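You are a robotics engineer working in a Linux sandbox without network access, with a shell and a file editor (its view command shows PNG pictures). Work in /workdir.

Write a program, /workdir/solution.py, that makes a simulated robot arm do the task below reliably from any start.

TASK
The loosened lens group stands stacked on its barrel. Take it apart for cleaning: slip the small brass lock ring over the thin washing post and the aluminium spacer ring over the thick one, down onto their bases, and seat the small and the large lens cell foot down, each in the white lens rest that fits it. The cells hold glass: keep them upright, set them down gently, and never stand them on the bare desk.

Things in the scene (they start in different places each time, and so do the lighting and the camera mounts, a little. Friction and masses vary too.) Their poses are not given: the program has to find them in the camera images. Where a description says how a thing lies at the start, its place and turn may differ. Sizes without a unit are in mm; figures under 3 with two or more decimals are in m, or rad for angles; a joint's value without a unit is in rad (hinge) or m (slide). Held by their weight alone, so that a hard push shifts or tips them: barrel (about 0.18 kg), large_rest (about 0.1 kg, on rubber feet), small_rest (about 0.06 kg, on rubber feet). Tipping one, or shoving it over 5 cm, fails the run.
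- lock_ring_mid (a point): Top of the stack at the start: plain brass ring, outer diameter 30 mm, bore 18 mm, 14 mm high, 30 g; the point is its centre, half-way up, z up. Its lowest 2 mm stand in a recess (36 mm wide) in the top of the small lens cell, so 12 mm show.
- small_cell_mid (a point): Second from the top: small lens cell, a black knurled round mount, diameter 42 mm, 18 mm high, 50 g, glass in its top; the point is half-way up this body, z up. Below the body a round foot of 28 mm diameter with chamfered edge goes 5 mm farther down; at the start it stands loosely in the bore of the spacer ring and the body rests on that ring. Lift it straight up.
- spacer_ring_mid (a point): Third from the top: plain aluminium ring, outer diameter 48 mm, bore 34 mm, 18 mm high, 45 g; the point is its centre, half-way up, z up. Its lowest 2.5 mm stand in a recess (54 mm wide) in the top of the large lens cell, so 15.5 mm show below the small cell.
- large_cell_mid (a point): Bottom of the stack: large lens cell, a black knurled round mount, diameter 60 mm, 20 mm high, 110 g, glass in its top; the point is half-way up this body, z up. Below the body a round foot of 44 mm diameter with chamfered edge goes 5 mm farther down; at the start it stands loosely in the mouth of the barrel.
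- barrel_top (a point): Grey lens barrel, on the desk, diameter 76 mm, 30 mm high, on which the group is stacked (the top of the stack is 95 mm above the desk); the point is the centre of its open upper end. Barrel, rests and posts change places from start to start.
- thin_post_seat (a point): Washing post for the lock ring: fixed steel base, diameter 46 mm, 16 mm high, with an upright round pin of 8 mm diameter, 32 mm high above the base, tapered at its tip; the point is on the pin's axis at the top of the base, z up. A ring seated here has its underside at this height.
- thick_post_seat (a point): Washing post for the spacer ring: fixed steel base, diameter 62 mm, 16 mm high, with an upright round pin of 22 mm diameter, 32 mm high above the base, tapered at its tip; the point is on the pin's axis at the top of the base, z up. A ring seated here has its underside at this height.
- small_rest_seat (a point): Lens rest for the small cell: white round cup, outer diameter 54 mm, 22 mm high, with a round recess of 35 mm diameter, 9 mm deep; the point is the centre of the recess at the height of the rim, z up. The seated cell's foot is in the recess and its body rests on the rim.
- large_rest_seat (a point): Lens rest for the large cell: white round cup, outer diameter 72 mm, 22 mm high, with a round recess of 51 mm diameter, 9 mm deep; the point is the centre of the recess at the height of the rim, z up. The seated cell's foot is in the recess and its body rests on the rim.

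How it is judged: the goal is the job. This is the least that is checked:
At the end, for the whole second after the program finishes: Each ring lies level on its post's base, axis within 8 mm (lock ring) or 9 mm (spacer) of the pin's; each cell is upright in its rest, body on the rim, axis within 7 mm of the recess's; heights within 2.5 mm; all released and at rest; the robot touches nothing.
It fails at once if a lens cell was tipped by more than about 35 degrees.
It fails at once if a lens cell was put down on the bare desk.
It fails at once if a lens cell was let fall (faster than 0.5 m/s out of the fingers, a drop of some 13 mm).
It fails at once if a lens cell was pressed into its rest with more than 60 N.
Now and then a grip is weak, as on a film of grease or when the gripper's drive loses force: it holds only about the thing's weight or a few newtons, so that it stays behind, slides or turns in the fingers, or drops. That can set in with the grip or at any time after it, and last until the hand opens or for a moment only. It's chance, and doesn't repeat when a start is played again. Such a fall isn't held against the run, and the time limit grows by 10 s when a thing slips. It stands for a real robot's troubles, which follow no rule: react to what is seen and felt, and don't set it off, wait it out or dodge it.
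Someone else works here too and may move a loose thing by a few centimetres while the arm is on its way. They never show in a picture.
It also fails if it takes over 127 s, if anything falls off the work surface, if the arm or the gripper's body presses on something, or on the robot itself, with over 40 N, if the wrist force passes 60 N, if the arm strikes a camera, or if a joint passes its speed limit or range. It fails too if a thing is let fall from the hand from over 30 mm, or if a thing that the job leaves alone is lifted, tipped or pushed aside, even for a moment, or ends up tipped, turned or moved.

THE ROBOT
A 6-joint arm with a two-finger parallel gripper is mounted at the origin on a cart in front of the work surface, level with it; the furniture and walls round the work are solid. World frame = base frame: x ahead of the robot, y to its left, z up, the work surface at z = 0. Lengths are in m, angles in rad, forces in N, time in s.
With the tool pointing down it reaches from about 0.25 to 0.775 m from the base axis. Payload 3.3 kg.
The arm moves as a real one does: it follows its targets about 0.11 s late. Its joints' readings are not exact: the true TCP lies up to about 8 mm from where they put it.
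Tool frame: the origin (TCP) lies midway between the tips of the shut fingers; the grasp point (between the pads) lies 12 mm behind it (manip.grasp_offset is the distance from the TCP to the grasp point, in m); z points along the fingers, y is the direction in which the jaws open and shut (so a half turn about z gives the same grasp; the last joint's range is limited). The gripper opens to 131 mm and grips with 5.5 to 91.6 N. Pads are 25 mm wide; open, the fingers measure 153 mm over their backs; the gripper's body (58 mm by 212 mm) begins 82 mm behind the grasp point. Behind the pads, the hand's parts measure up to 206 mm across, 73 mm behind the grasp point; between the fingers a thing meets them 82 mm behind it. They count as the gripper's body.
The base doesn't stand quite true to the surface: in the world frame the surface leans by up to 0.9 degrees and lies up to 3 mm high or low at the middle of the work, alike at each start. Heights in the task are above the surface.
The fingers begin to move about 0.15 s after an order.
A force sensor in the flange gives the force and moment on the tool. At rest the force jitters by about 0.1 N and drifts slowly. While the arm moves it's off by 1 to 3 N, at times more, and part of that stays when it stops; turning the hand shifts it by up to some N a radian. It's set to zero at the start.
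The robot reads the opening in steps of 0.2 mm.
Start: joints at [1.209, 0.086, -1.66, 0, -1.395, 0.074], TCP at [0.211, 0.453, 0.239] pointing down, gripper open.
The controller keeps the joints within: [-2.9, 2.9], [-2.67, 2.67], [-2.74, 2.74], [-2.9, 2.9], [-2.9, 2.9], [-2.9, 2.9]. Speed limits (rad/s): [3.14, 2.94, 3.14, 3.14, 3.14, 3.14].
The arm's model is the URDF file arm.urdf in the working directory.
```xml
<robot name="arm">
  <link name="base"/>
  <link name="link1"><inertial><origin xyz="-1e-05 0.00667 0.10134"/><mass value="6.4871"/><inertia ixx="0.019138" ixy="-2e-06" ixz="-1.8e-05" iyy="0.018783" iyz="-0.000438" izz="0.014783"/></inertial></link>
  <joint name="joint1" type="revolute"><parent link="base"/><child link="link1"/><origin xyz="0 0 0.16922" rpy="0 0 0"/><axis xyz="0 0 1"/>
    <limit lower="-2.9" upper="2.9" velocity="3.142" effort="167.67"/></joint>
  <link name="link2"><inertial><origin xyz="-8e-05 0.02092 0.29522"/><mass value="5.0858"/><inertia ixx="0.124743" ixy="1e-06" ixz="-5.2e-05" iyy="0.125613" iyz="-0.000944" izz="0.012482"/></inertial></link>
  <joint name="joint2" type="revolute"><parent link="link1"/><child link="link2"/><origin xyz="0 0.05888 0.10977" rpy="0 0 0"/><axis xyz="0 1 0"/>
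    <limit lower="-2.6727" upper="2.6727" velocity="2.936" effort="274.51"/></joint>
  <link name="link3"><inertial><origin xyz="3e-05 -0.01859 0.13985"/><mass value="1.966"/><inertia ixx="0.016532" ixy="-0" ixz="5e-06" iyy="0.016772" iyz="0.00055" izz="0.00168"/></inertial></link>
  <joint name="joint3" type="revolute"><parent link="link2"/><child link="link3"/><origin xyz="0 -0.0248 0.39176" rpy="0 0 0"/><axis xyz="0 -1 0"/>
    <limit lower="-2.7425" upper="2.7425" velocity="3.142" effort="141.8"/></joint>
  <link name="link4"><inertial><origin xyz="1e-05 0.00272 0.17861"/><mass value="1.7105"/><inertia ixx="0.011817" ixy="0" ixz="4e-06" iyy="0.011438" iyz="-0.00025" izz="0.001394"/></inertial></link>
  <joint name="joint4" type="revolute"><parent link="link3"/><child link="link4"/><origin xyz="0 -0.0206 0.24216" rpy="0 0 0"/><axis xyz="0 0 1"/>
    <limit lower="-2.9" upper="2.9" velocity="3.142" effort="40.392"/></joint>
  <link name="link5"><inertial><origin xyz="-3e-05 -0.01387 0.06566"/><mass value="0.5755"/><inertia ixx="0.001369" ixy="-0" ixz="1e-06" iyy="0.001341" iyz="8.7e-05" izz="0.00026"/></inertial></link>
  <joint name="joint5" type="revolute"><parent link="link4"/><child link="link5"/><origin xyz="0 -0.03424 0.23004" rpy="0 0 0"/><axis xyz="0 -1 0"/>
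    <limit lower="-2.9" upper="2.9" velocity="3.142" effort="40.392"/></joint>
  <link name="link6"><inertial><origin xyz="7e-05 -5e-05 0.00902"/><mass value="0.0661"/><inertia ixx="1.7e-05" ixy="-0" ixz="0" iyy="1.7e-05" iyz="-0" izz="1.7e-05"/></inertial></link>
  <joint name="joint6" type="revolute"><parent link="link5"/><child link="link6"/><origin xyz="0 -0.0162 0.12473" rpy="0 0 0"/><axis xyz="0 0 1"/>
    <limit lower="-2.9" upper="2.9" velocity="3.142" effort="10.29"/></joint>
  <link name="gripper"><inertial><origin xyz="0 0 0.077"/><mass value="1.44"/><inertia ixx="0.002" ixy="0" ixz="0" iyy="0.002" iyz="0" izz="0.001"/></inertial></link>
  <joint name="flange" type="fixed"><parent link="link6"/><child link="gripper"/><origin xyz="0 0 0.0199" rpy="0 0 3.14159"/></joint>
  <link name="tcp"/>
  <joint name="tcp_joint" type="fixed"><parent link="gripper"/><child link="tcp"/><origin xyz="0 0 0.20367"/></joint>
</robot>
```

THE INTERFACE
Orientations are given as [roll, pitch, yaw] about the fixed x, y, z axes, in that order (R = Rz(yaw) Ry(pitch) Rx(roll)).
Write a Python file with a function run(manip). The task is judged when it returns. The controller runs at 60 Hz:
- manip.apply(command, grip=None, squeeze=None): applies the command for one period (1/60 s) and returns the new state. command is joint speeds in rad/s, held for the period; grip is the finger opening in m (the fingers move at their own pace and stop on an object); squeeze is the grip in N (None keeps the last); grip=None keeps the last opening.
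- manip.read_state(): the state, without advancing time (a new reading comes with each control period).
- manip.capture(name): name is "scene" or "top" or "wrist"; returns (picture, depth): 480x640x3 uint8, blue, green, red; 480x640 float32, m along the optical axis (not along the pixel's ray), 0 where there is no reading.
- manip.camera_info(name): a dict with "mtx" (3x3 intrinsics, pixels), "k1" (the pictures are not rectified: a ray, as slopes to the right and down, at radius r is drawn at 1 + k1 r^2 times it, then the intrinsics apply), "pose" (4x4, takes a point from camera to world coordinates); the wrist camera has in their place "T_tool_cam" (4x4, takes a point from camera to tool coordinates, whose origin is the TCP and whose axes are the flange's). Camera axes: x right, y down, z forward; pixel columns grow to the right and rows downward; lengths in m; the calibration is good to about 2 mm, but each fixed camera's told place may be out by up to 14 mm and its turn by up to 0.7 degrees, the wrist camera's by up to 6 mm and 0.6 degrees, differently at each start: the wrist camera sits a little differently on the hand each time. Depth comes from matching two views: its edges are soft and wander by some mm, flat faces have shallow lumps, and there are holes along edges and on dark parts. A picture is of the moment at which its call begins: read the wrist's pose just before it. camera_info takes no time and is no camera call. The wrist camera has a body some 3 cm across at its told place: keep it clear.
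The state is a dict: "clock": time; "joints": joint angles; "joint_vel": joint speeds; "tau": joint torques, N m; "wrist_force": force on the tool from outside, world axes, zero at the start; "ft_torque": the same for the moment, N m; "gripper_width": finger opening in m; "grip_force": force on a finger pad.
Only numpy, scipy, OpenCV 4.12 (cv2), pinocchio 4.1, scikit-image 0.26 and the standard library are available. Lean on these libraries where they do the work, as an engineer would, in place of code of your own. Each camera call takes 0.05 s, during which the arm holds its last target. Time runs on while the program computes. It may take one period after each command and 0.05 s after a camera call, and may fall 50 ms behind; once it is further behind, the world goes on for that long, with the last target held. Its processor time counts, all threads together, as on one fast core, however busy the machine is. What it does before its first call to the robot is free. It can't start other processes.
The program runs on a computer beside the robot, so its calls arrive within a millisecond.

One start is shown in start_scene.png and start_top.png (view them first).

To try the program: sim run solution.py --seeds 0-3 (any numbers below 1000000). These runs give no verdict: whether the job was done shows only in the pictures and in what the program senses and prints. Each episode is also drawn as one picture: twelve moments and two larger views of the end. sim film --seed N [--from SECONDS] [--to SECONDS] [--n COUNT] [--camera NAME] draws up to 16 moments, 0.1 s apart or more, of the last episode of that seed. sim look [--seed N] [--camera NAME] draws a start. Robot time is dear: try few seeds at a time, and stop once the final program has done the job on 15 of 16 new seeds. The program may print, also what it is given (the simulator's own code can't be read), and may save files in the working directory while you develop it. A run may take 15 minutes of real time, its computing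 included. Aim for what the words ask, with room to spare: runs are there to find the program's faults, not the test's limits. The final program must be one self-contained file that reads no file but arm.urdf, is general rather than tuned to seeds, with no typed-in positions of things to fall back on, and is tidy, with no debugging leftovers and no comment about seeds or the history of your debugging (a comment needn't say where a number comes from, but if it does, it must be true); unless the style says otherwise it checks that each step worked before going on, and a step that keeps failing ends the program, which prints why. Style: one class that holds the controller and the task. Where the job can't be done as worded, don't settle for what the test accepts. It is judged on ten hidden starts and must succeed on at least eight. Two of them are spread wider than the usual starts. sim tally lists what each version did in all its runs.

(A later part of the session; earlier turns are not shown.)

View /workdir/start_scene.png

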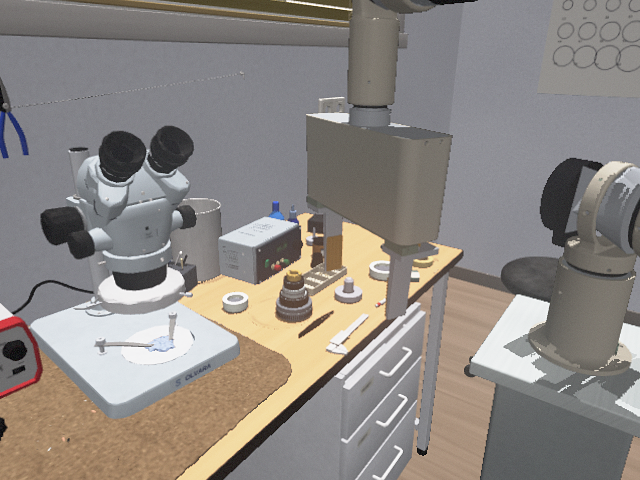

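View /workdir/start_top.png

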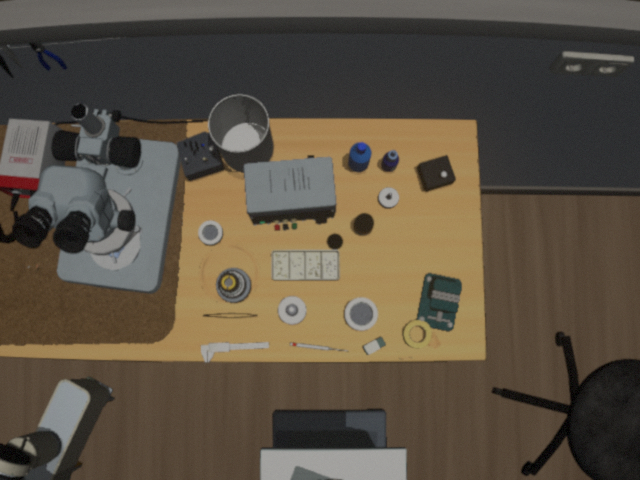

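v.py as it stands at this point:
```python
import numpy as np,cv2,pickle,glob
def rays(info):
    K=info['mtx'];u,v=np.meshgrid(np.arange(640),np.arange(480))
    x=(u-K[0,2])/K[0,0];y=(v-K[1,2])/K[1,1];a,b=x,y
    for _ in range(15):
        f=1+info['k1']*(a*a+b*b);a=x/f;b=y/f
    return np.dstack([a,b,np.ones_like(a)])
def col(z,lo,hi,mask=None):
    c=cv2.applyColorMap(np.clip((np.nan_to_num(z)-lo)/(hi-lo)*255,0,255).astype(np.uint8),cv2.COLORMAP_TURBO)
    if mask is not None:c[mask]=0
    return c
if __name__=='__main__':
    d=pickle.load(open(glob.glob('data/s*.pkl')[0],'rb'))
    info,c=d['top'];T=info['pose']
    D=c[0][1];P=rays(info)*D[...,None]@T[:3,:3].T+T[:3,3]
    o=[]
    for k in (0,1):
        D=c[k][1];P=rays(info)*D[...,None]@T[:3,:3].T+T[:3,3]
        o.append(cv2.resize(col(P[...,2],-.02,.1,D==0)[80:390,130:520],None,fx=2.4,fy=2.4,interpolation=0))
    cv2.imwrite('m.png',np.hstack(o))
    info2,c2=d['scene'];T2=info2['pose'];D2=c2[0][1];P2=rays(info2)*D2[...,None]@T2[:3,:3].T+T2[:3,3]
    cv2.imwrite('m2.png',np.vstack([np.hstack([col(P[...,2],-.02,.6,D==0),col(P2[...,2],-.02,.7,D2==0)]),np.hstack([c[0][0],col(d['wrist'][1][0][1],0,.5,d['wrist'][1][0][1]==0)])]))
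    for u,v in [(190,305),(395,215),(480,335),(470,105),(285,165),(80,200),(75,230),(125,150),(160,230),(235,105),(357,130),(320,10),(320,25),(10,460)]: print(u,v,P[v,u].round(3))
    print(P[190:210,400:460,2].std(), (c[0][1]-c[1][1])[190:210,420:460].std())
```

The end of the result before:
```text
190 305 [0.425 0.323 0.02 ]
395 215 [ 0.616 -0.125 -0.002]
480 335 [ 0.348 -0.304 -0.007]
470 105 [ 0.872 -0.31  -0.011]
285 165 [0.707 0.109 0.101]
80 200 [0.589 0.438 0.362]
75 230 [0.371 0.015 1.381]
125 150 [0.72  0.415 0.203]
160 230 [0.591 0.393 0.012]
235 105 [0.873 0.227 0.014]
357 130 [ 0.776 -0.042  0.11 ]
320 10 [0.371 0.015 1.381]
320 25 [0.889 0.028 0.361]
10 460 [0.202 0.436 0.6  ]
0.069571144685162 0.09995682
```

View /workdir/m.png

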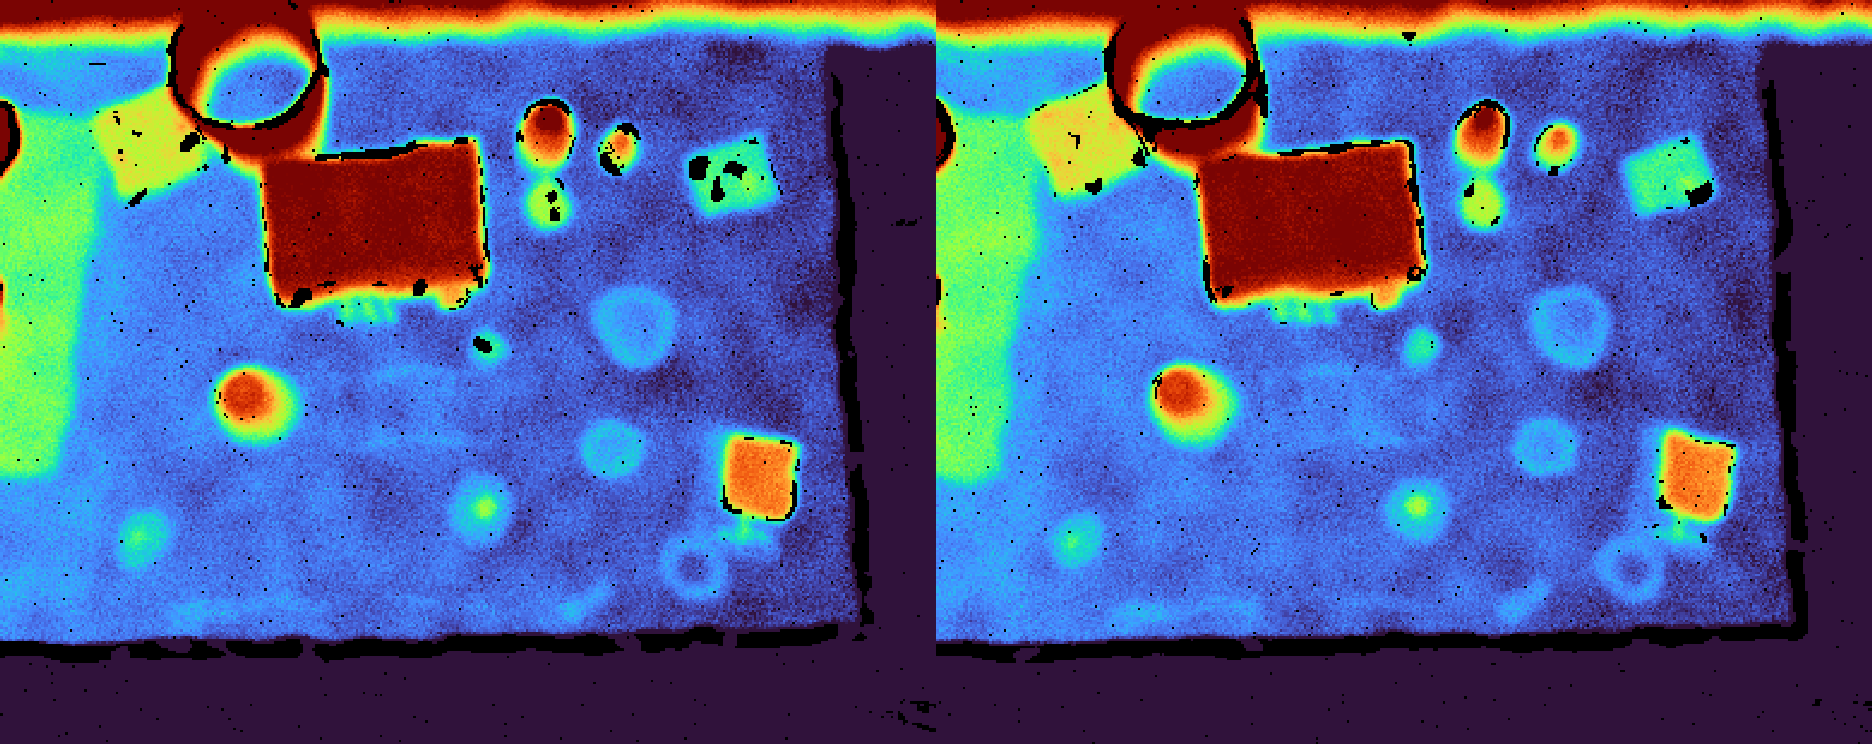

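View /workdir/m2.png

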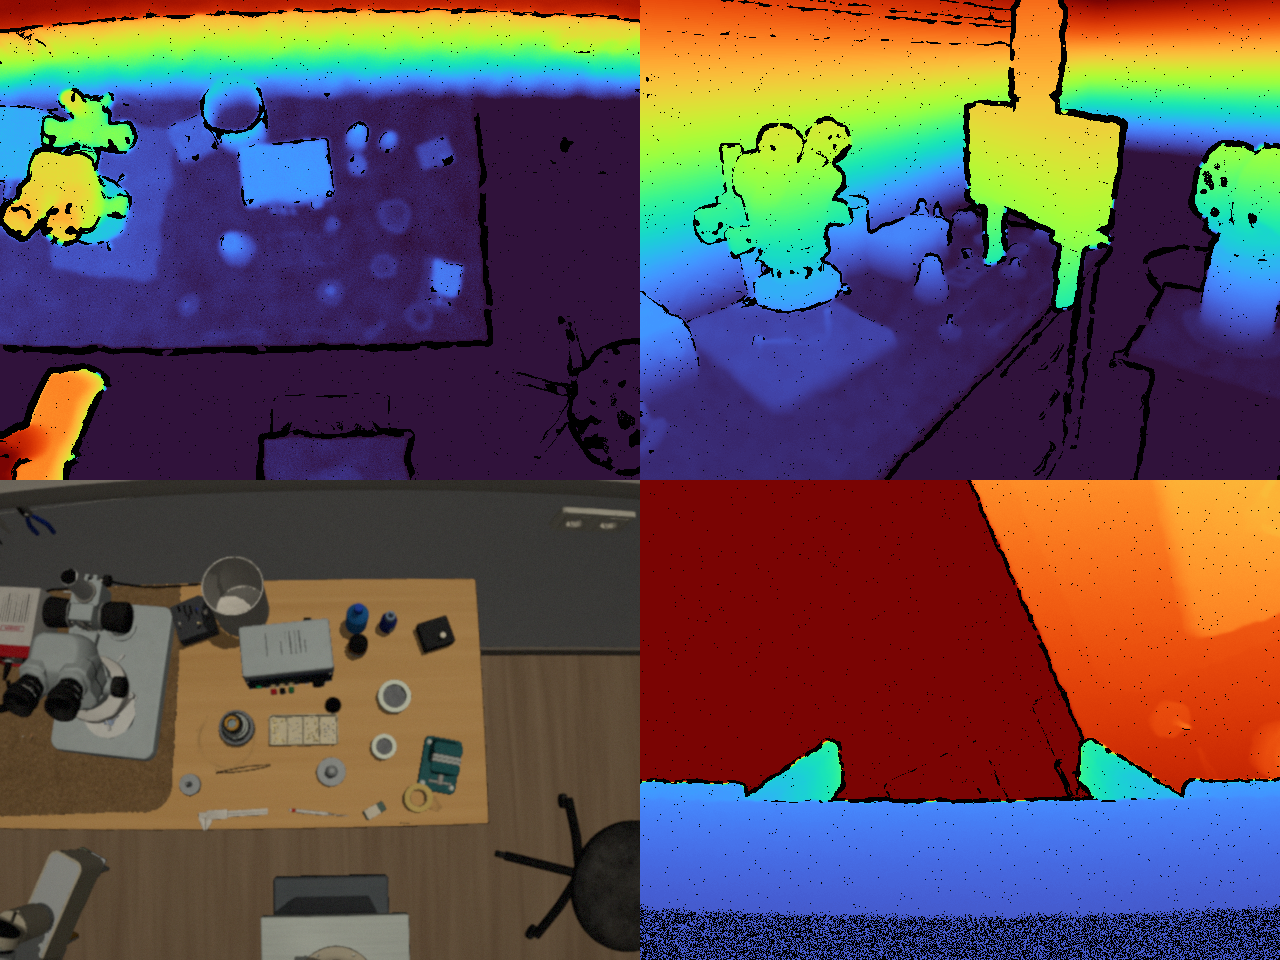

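```bash
cd /workdir; cat > p1.py <<'E'
import numpy as np, pickle, time, pinocchio as pin
DT=1/60
class R:
    def __init__(s,m):
        s.model=pin.buildModelFromUrdf('arm.urdf');s.data=s.model.createData();s.f=s.model.getFrameId('tcp')
        s.m=m;s.st=m.read_state();s.q=s.st['joints'].copy();s.log=[]
        T=s.fk(s.q);s.p=T[:3,3].copy();s.yaw=np.arctan2(T[1,0],T[0,0]);print(T,s.yaw)
    def fk(s,q):
        pin.framesForwardKinematics(s.model,s.data,q);return s.data.oMf[s.f].homogeneous.copy()
    def ik(s,p,yaw):
        G=pin.SE3(pin.rpy.rpyToMatrix(np.pi,0,yaw),np.array(p,float));q=s.q.copy()
        for _ in range(20):
            e=pin.log6(pin.SE3(s.fk(q)).actInv(G)).vector
            if np.linalg.norm(e)<1e-6:break
            q+=np.linalg.solve(pin.computeFrameJacobian(s.model,s.data,q,s.f),e)
        return q
    def step(s,q=None,**k):
        q=s.q if q is None else q
        s.st=s.m.apply((q-s.q)/DT,**k);s.q=q
        s.log.append(np.r_[s.st['clock'],s.fk(q)[:3,3],s.fk(s.st['joints'])[:3,3],s.st['wrist_force'],s.st['gripper_width'],s.st['grip_force']])
    def wait(s,t,**k):
        for _ in range(int(t*60)):s.step(**k)
    def move(s,p,yaw,T):
        p0,y0=s.p,s.yaw;n=int(T*60);p=np.array(p)
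        for i in range(1,n+1):
            u=i/n;u=u**3*(10-15*u+6*u*u);s.step(s.ik(p0+(p-p0)*u,y0+(yaw-y0)*u))
        s.p,s.yaw=p,yaw
def run(m):
    np.set_printoptions(precision=4,suppress=True)
    r=R(m);out=[]
    def snap(n):
        r.wait(.5);T=r.fk(m.read_state()['joints']);print(n,T[:3,3]-r.p,r.st['wrist_force'],r.st['gripper_width']);out.append((n,T,r.st['gripper_width'],[m.capture('wrist') for _ in range(3)]))
    r.move([.35,.2,.24],.3,1.5)
    r.move([.48,.1,.24],0,1);snap('high')
    S=[.515,.185]
    r.move(S+[.125],0,1.2);snap('stack')
    r.move(S+[.125],-1.5,1.3);snap('stack')
    r.move(S+[.125],1.5,2.4);snap('stack')
    r.wait(1.5,grip=0.0,squeeze=10);snap('shut')
    r.wait(1,grip=0.08);snap('mid')
    for n,p in [('thin',[.39,.28]),('thick',[.42,-.025]),('srest',[.475,-.14]),('lrest',[.585,-.165])]:
        r.move(p+[.14],0,1.5);r.move(p+[.07],0,.8);snap(n);r.move(p+[.14],0,.8)
    r.move([.53,-.08,.14],0,1);r.wait(1,grip=0);r.move([.53,-.08,.02],0,1.5);snap('desk')
    f0=r.st['wrist_force'][2]
    while r.st['wrist_force'][2]-f0<4 and r.p[2]>-.02:
        r.p=r.p-[0,0,.008*DT];r.step(r.ik(r.p,0))
    snap('touch');r.move([.53,-.08,.14],0,1)
    pickle.dump((m.camera_info('wrist'),out,np.array(r.log)),open('data/w1.pkl','wb'))
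E
sim run p1.py --seeds 1-1
cat > v1.py <<'E'
from v import *
np.set_printoptions(precision=4,suppress=True,linewidth=200,threshold=100000)
info,out,log=pickle.load(open('data/w1.pkl','rb'))
o=[]
for n,T,w,c in out:
    C=T@info['T_tool_cam'];D=c[0][1];P=rays(info)*D[...,None]@C[:3,:3].T+C[:3,3]
    o.append(np.hstack([c[0][0],col(P[...,2],-.01,.11,D==0)])[:340])
cv2.imwrite('m.png',np.vstack([o[0],o[1],o[4],o[5]]))
cv2.imwrite('m2.png',np.vstack(o[6:10]))
print(log[-200:-55:3]);print(log[:150:5])
E
python3 v1.py
```

View /workdir/m.png

View /workdir/m2.png

```text
seed 1: stopped at 34.83 s: the program stopped with an error, or used up its computing time (34.83 s)
  peaks (forces smoothed over 0.04 s; joint_speed as a share of its limit): {'wrist_N': 14.77, 'joint_speed': 0.74}
  printed:
    Traceback (most recent call last):
      File "/workdir/p1.py", line 48, in run
        pickle.dump((m.camera_info('wrist'),out,np.array(r.log)),open('data/w1.pkl','wb'))
        ~~~~~~~~~~~^^^^^^^^^^^^^^^^^^^^^^^^^^^^^^^^^^^^^^^^^^^^^^^^^^^^^^^^^^^^^^^^^^^^^^^
    OSError: [Errno 27] File too large
    [[ 0.4221  0.9065 -0.0004  0.2109]
     [ 0.9065 -0.4221 -0.0008  0.4531]
     [-0.0009 -0.     -1.      0.2381]
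     [ 0.      0.      0.      1.    ]] 1.134981853392948
    high [-0.0001  0.0002  0.0008] [-5.336  -0.0674  0.0558] 0.131208
    stack [ 0.0004 -0.0001  0.0005] [-4.4861 -0.4265 -0.0265] 0.131208
    stack [0.0003 0.0002 0.0005] [-6.5546  5.2809 -0.3003] 0.131208
    stack [0.0003 0.0002 0.0005] [0.7868 1.2724 0.1801] 0.131208
    shut [0.0002 0.0001 0.0002] [ 1.3947  0.8898 -0.0703] 0.000504
    mid [0.0002 0.0001 0.0002] [1.3782 1.3195 0.2455] 0.079968
    thin [0.0004 0.0003 0.0006] [-4.6415 -0.3469  0.124 ] 0.079968
    thick [0.0003 0.     0.0001] [-4.3933 -0.3472 -0.0728] 0.079968
    srest [ 0.0005 -0.0001  0.0002] [-4.6287 -0.5465  0.3865] 0.079968
    lrest [ 0.0003 -0.0002  0.0001] [-4.7799  0.0506  0.214 ] 0.079968
    desk [0.0005 0.     0.0009] [-6.1566  1.996   6.5448] 0.000504
    touch [0.0014 0.0004 0.0023] [-6.7716  3.1018 14.4148] 0.000504
seed 1 drawn, picture: /workdir/pics/film_2_1.png
1 run
Traceback (most recent call last):
  File "/workdir/v1.py", line 3, in <module>
    info,out,log=pickle.load(open('data/w1.pkl','rb'))
                 ~~~~~~~~~~~^^^^^^^^^^^^^^^^^^^^^^^^^^
_pickle.UnpicklingError: pickle data was truncated
```

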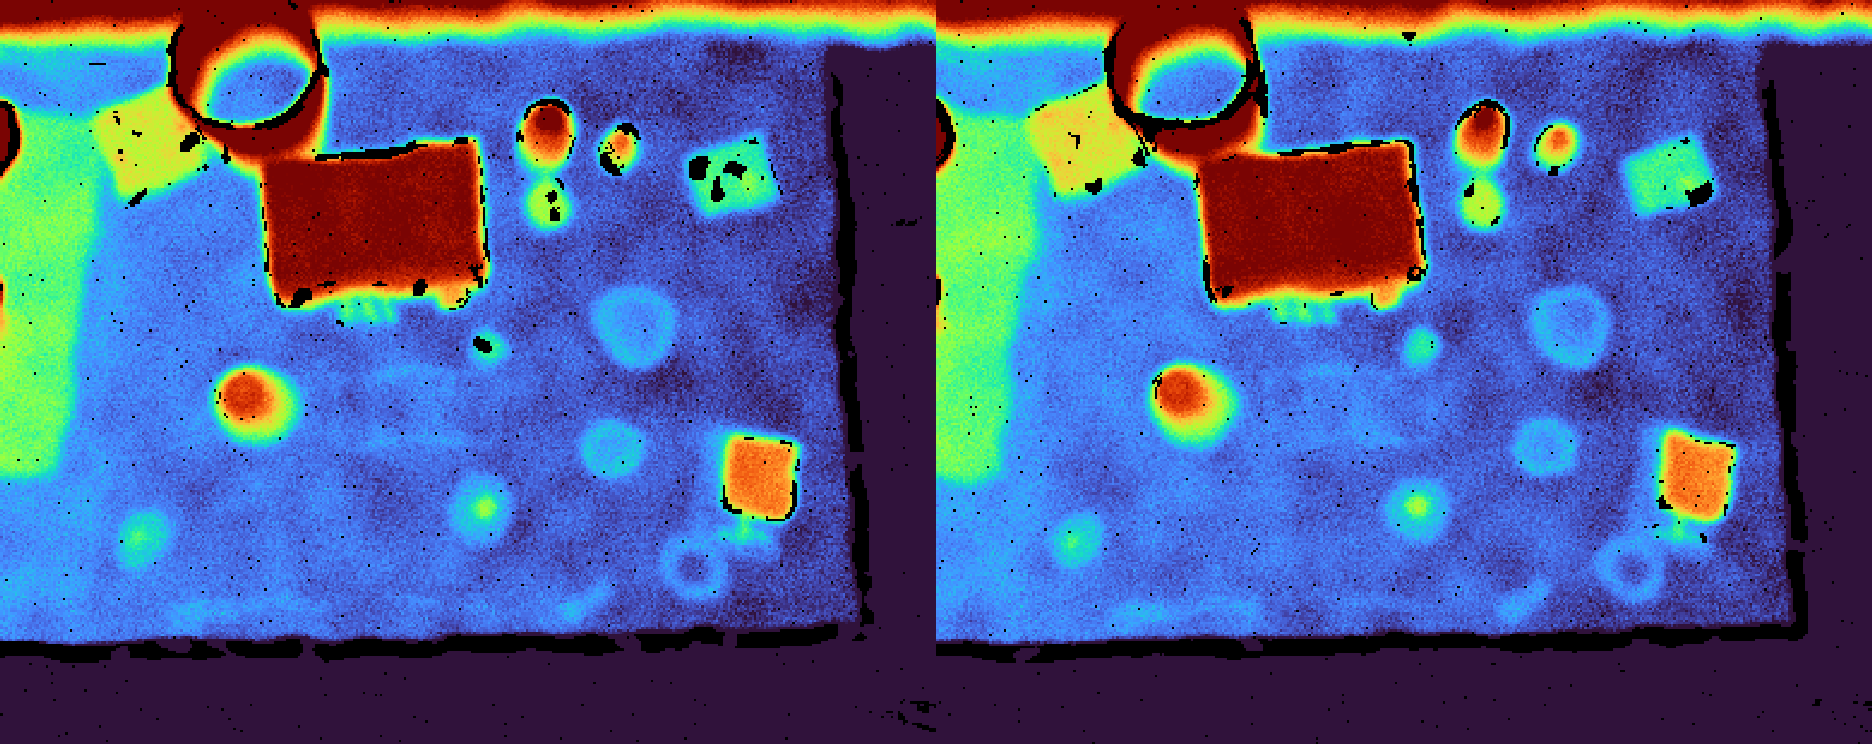

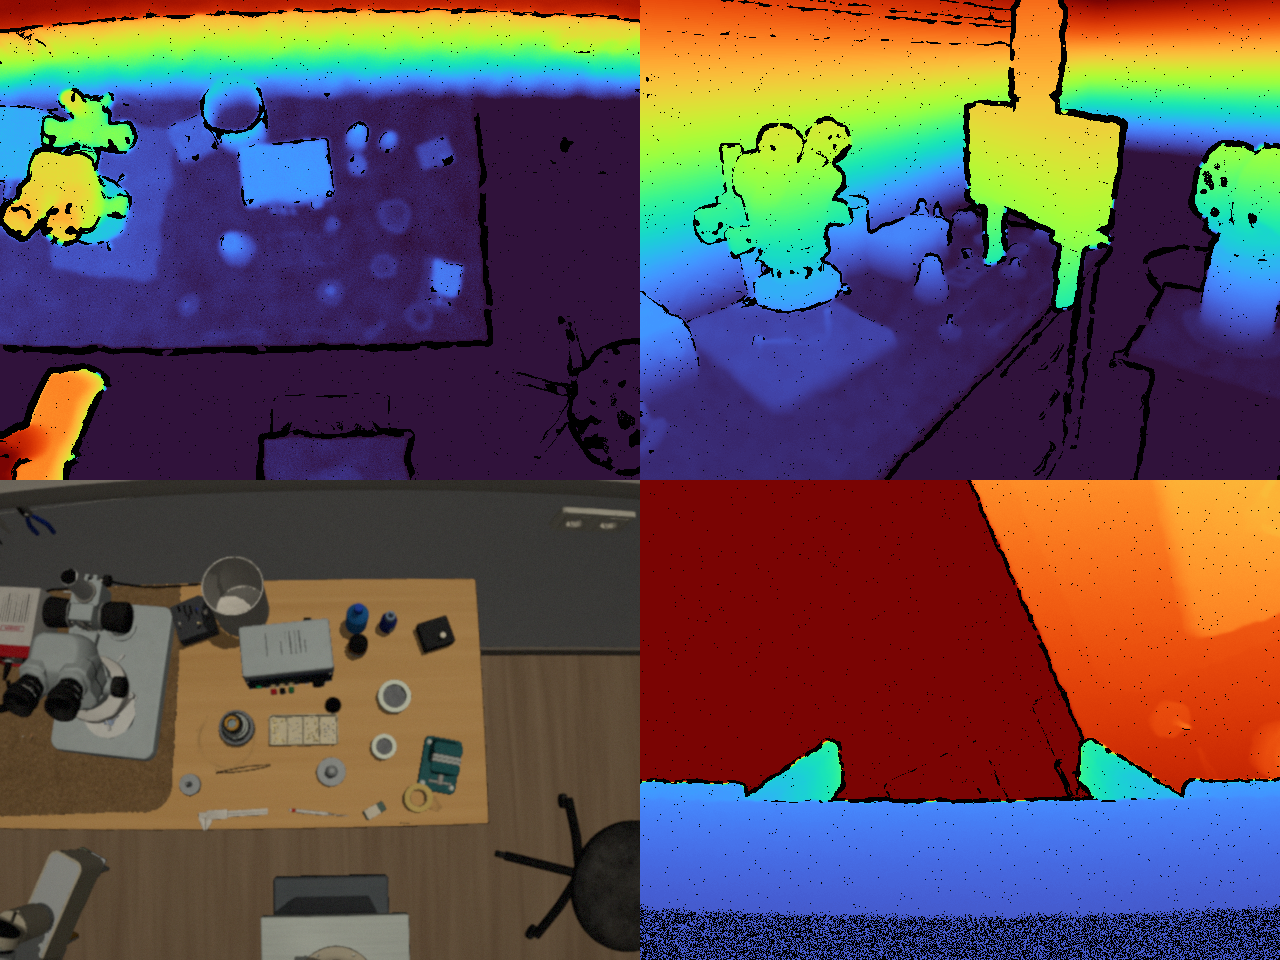

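View /workdir/pics/film_2_1.png

```bash
cd /workdir; ls -la data; sim film --seed 1 --from 28 --to 34 --n 6 --camera wrist
```

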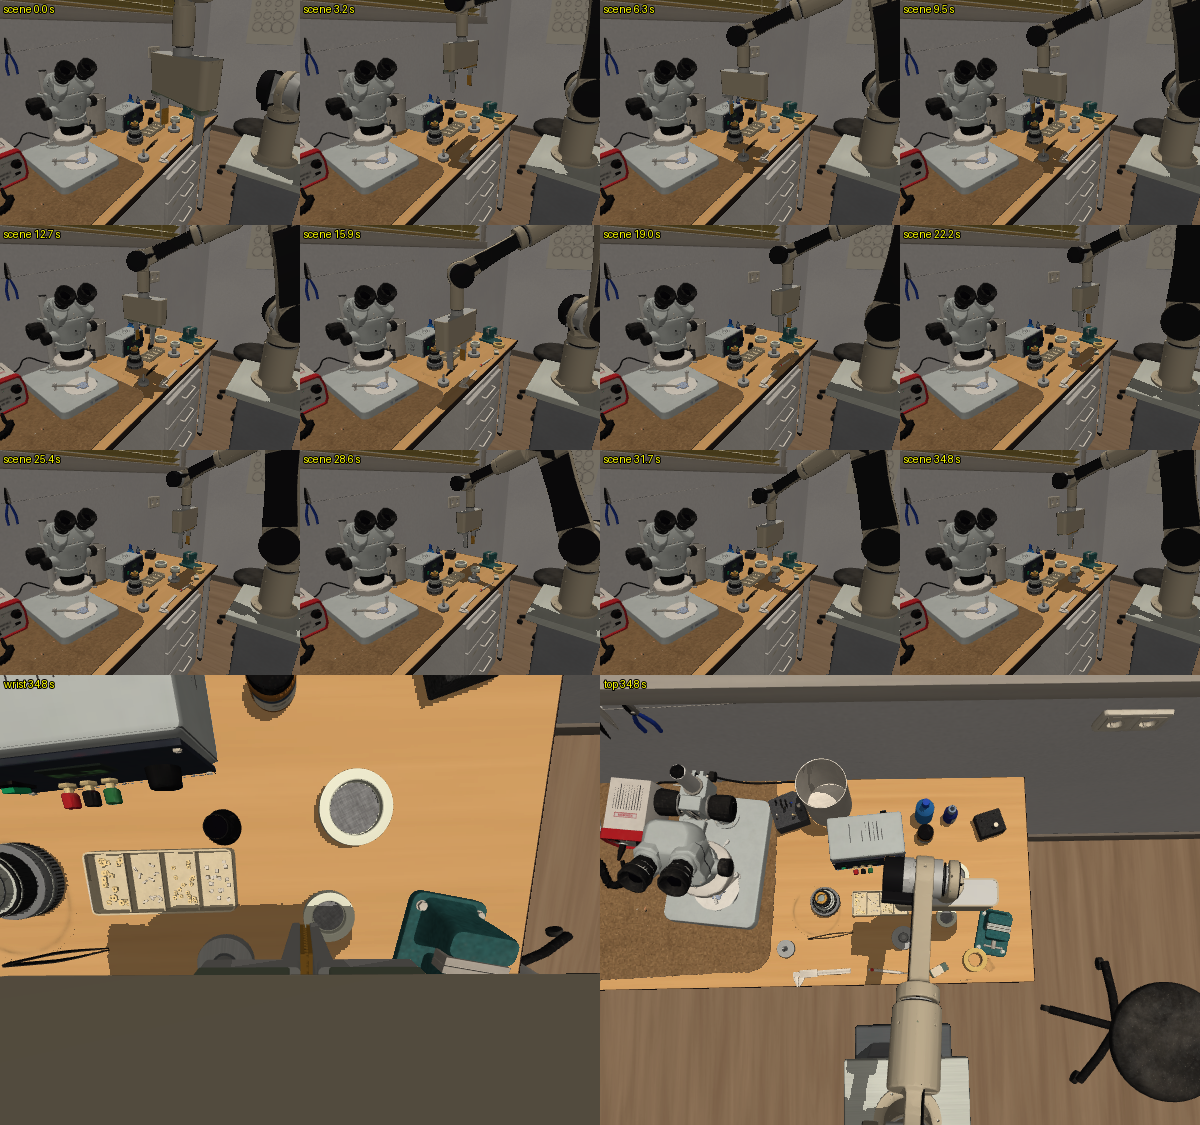

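```text
total 90748
drwxr-xr-x 2 agent agent     4096 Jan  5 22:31 .
drwxr-xr-x 4 agent agent     4096 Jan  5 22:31 ..
-rw-r--r-- 1 agent agent 25807056 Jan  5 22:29 s8181027.pkl
-rw-r--r-- 1 agent agent 67108864 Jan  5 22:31 w1.pkl
picture: /workdir/pics/part_0_1.png
```

View /workdir/pics/part_0_1.png

```bash
cd /workdir; cat > rec.py <<'E'
import pickle,numpy as np
u=pickle._Unpickler(open('data/w1.pkl','rb'))
try:u.load()
except Exception as e:print(e)
info=None;out=[]
for k,v in u.memo.items():
    if isinstance(v,dict) and 'mtx' in v:info=v
    if isinstance(v,tuple) and len(v)==4 and isinstance(v[0],str) and isinstance(v[3],list):out.append(v)
print([o[0] for o in out])
pickle.dump((info,out,np.zeros((1,1))),open('/tmp/w1.pkl','wb'))
E
python3 rec.py; sed -i 's#data/w1#/tmp/w1#' v1.py; python3 v1.py
```

View /workdir/m.png

View /workdir/m2.png

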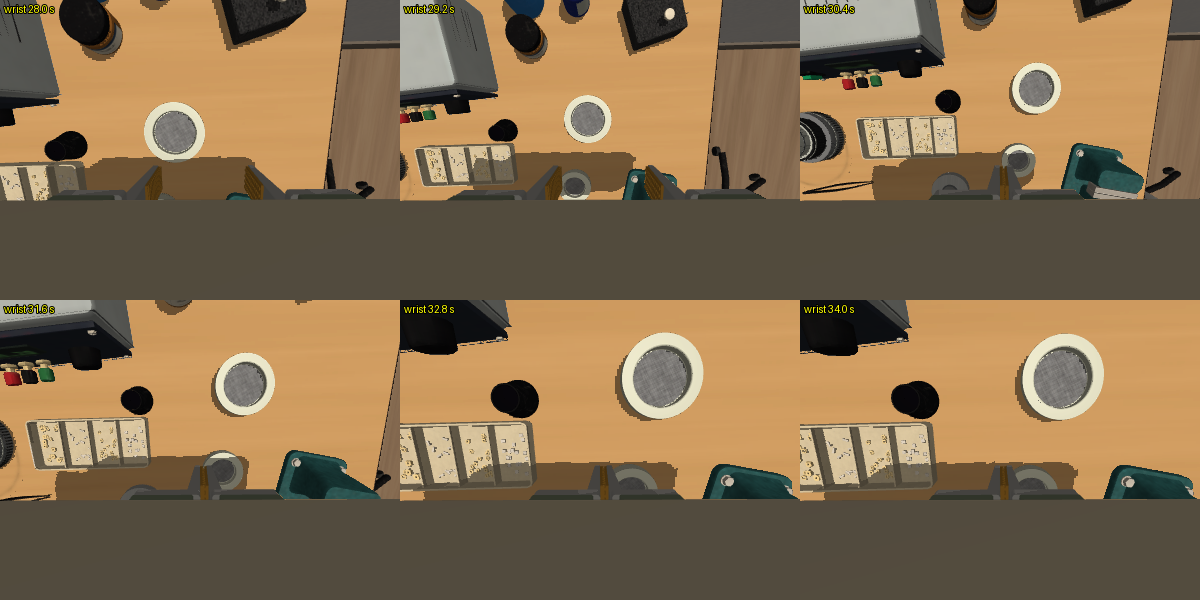

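```text

['high', 'stack', 'stack', 'stack', 'shut', 'mid', 'thin', 'thick', 'srest', 'lrest']
[]
[[0.]]
```

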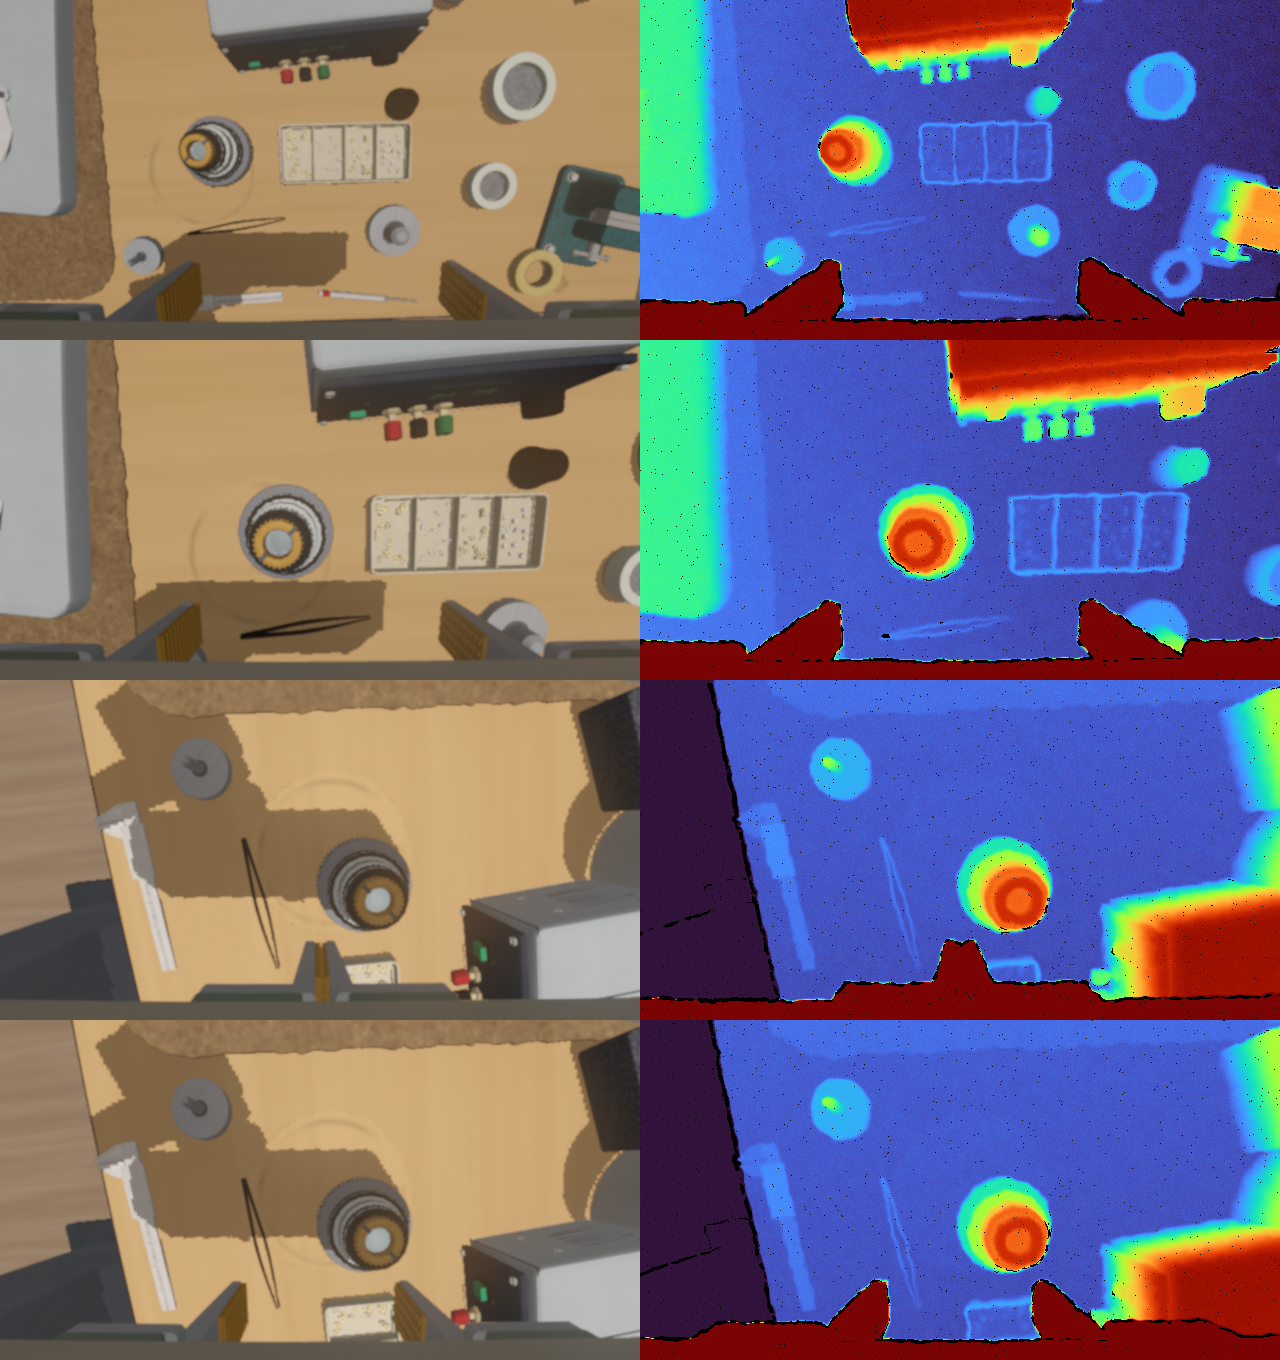

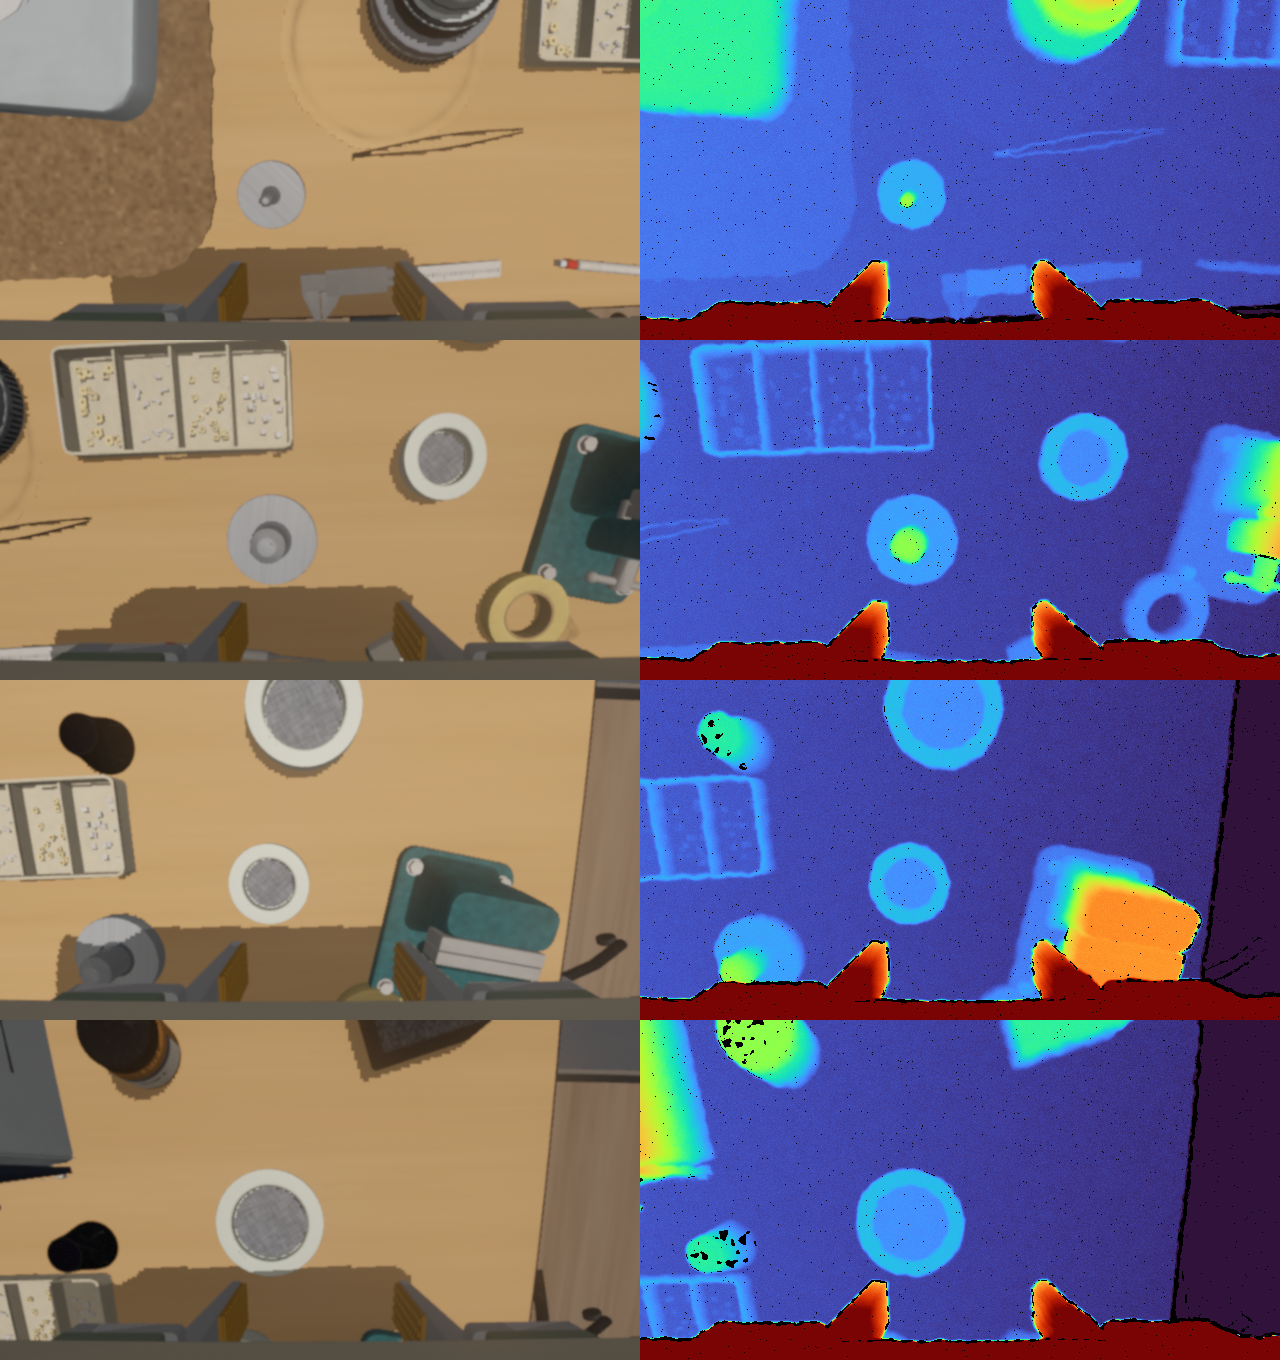

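```bash
cd /workdir; rm data/w1.pkl; cat > v2.py <<'E'
from v import *
np.set_printoptions(precision=4,suppress=True,linewidth=200,threshold=100000)
info,out,log=pickle.load(open('/tmp/w1.pkl','rb'))
C=info['T_tool_cam'];R=rays(info)
rows=[]
for i in (1,5,4):
  n,T,w,c=out[i]
  im=np.zeros((400,1500,3),np.uint8)
  for k in range(3):
    D=c[k][1];P=(R*D[...,None]@C[:3,:3].T+C[:3,3])[D>0]*1000
    P=P[(P[:,2]<15)&(P[:,2]>-85)&(abs(P[:,0])<45)&(abs(P[:,1])<120)]
    im[((P[:,2]+85)*4).astype(int),((P[:,0]+50)*4).astype(int),k]=255
    im[((P[:,2]+85)*4).astype(int),((P[:,1])*4+950).astype(int),k]=255
  for x in (200,250,150,950,int(950+w*2000),int(950-w*2000)): im[:,x]=(0,200,200)
  im[340]=(0,200,200);rows.append(im)
cv2.imwrite('m.png',np.vstack(rows))
cv2.imwrite('m2.png',np.vstack([cv2.resize(out[i][3][0][0][a:330,150:500],None,fx=4,fy=4,interpolation=cv2.INTER_CUBIC) for i,a in ((1,140),(9,240))]))
for n,T,w,c in out:
  for k in range(2):
    W=T@C;D=c[k][1];P=(R*D[...,None]@W[:3,:3].T+W[:3,3])[D>0];P=P[abs(P[:,2])<.02][::5]
    A=np.c_[P[:,:2]-[.5,0],np.ones(len(P))];m=P[:,1]<.28
    for t in (.008,.004,.002,.0015,.0015):
        s=np.linalg.lstsq(A[m],P[m,2],rcond=None)[0];r=P[:,2]-A@s;m=abs(r)<t
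    print(n,s,r[m].std())
E
python3 v2.py
```

View /workdir/m.png

View /workdir/m2.png

```text
high [-0.003   0.017  -0.0017] 0.0007540527538363414
high [-0.003   0.0169 -0.0017] 0.000750709884010343
stack [-0.0043  0.0162 -0.0018] 0.0007053179492342249
stack [-0.0044  0.0162 -0.0018] 0.0007081645957381188
stack [ 0.0027  0.0148 -0.0019] 0.0006947065133934537
stack [ 0.0025  0.015  -0.0019] 0.0006933307810999007
stack [-0.0017  0.0121 -0.0014] 0.0006896082443789577
stack [-0.0016  0.0119 -0.0013] 0.0006894566768115428
shut [-0.0016  0.0127 -0.0015] 0.0006877246789337211
shut [-0.0017  0.0125 -0.0015] 0.0006874307595538361
mid [-0.0017  0.0122 -0.0014] 0.0006878319480094141
mid [-0.0016  0.012  -0.0013] 0.00069070961429163
thin [-0.0009  0.0207 -0.0038] 0.0007752752037213635
thin [-0.0009  0.0207 -0.0037] 0.0007791252992660426
thick [ 0.0015  0.0161 -0.0011] 0.0006762198414221818
thick [ 0.0016  0.0161 -0.0011] 0.0006784533517204855
srest [ 0.0001  0.0158 -0.0003] 0.0006531022467567342
srest [ 0.0003  0.0158 -0.0002] 0.0006564600566009804
lrest [-0.0004  0.0159  0.0001] 0.0006468146310047459
lrest [-0.0005  0.0159  0.0001] 0.000645432423136355
```

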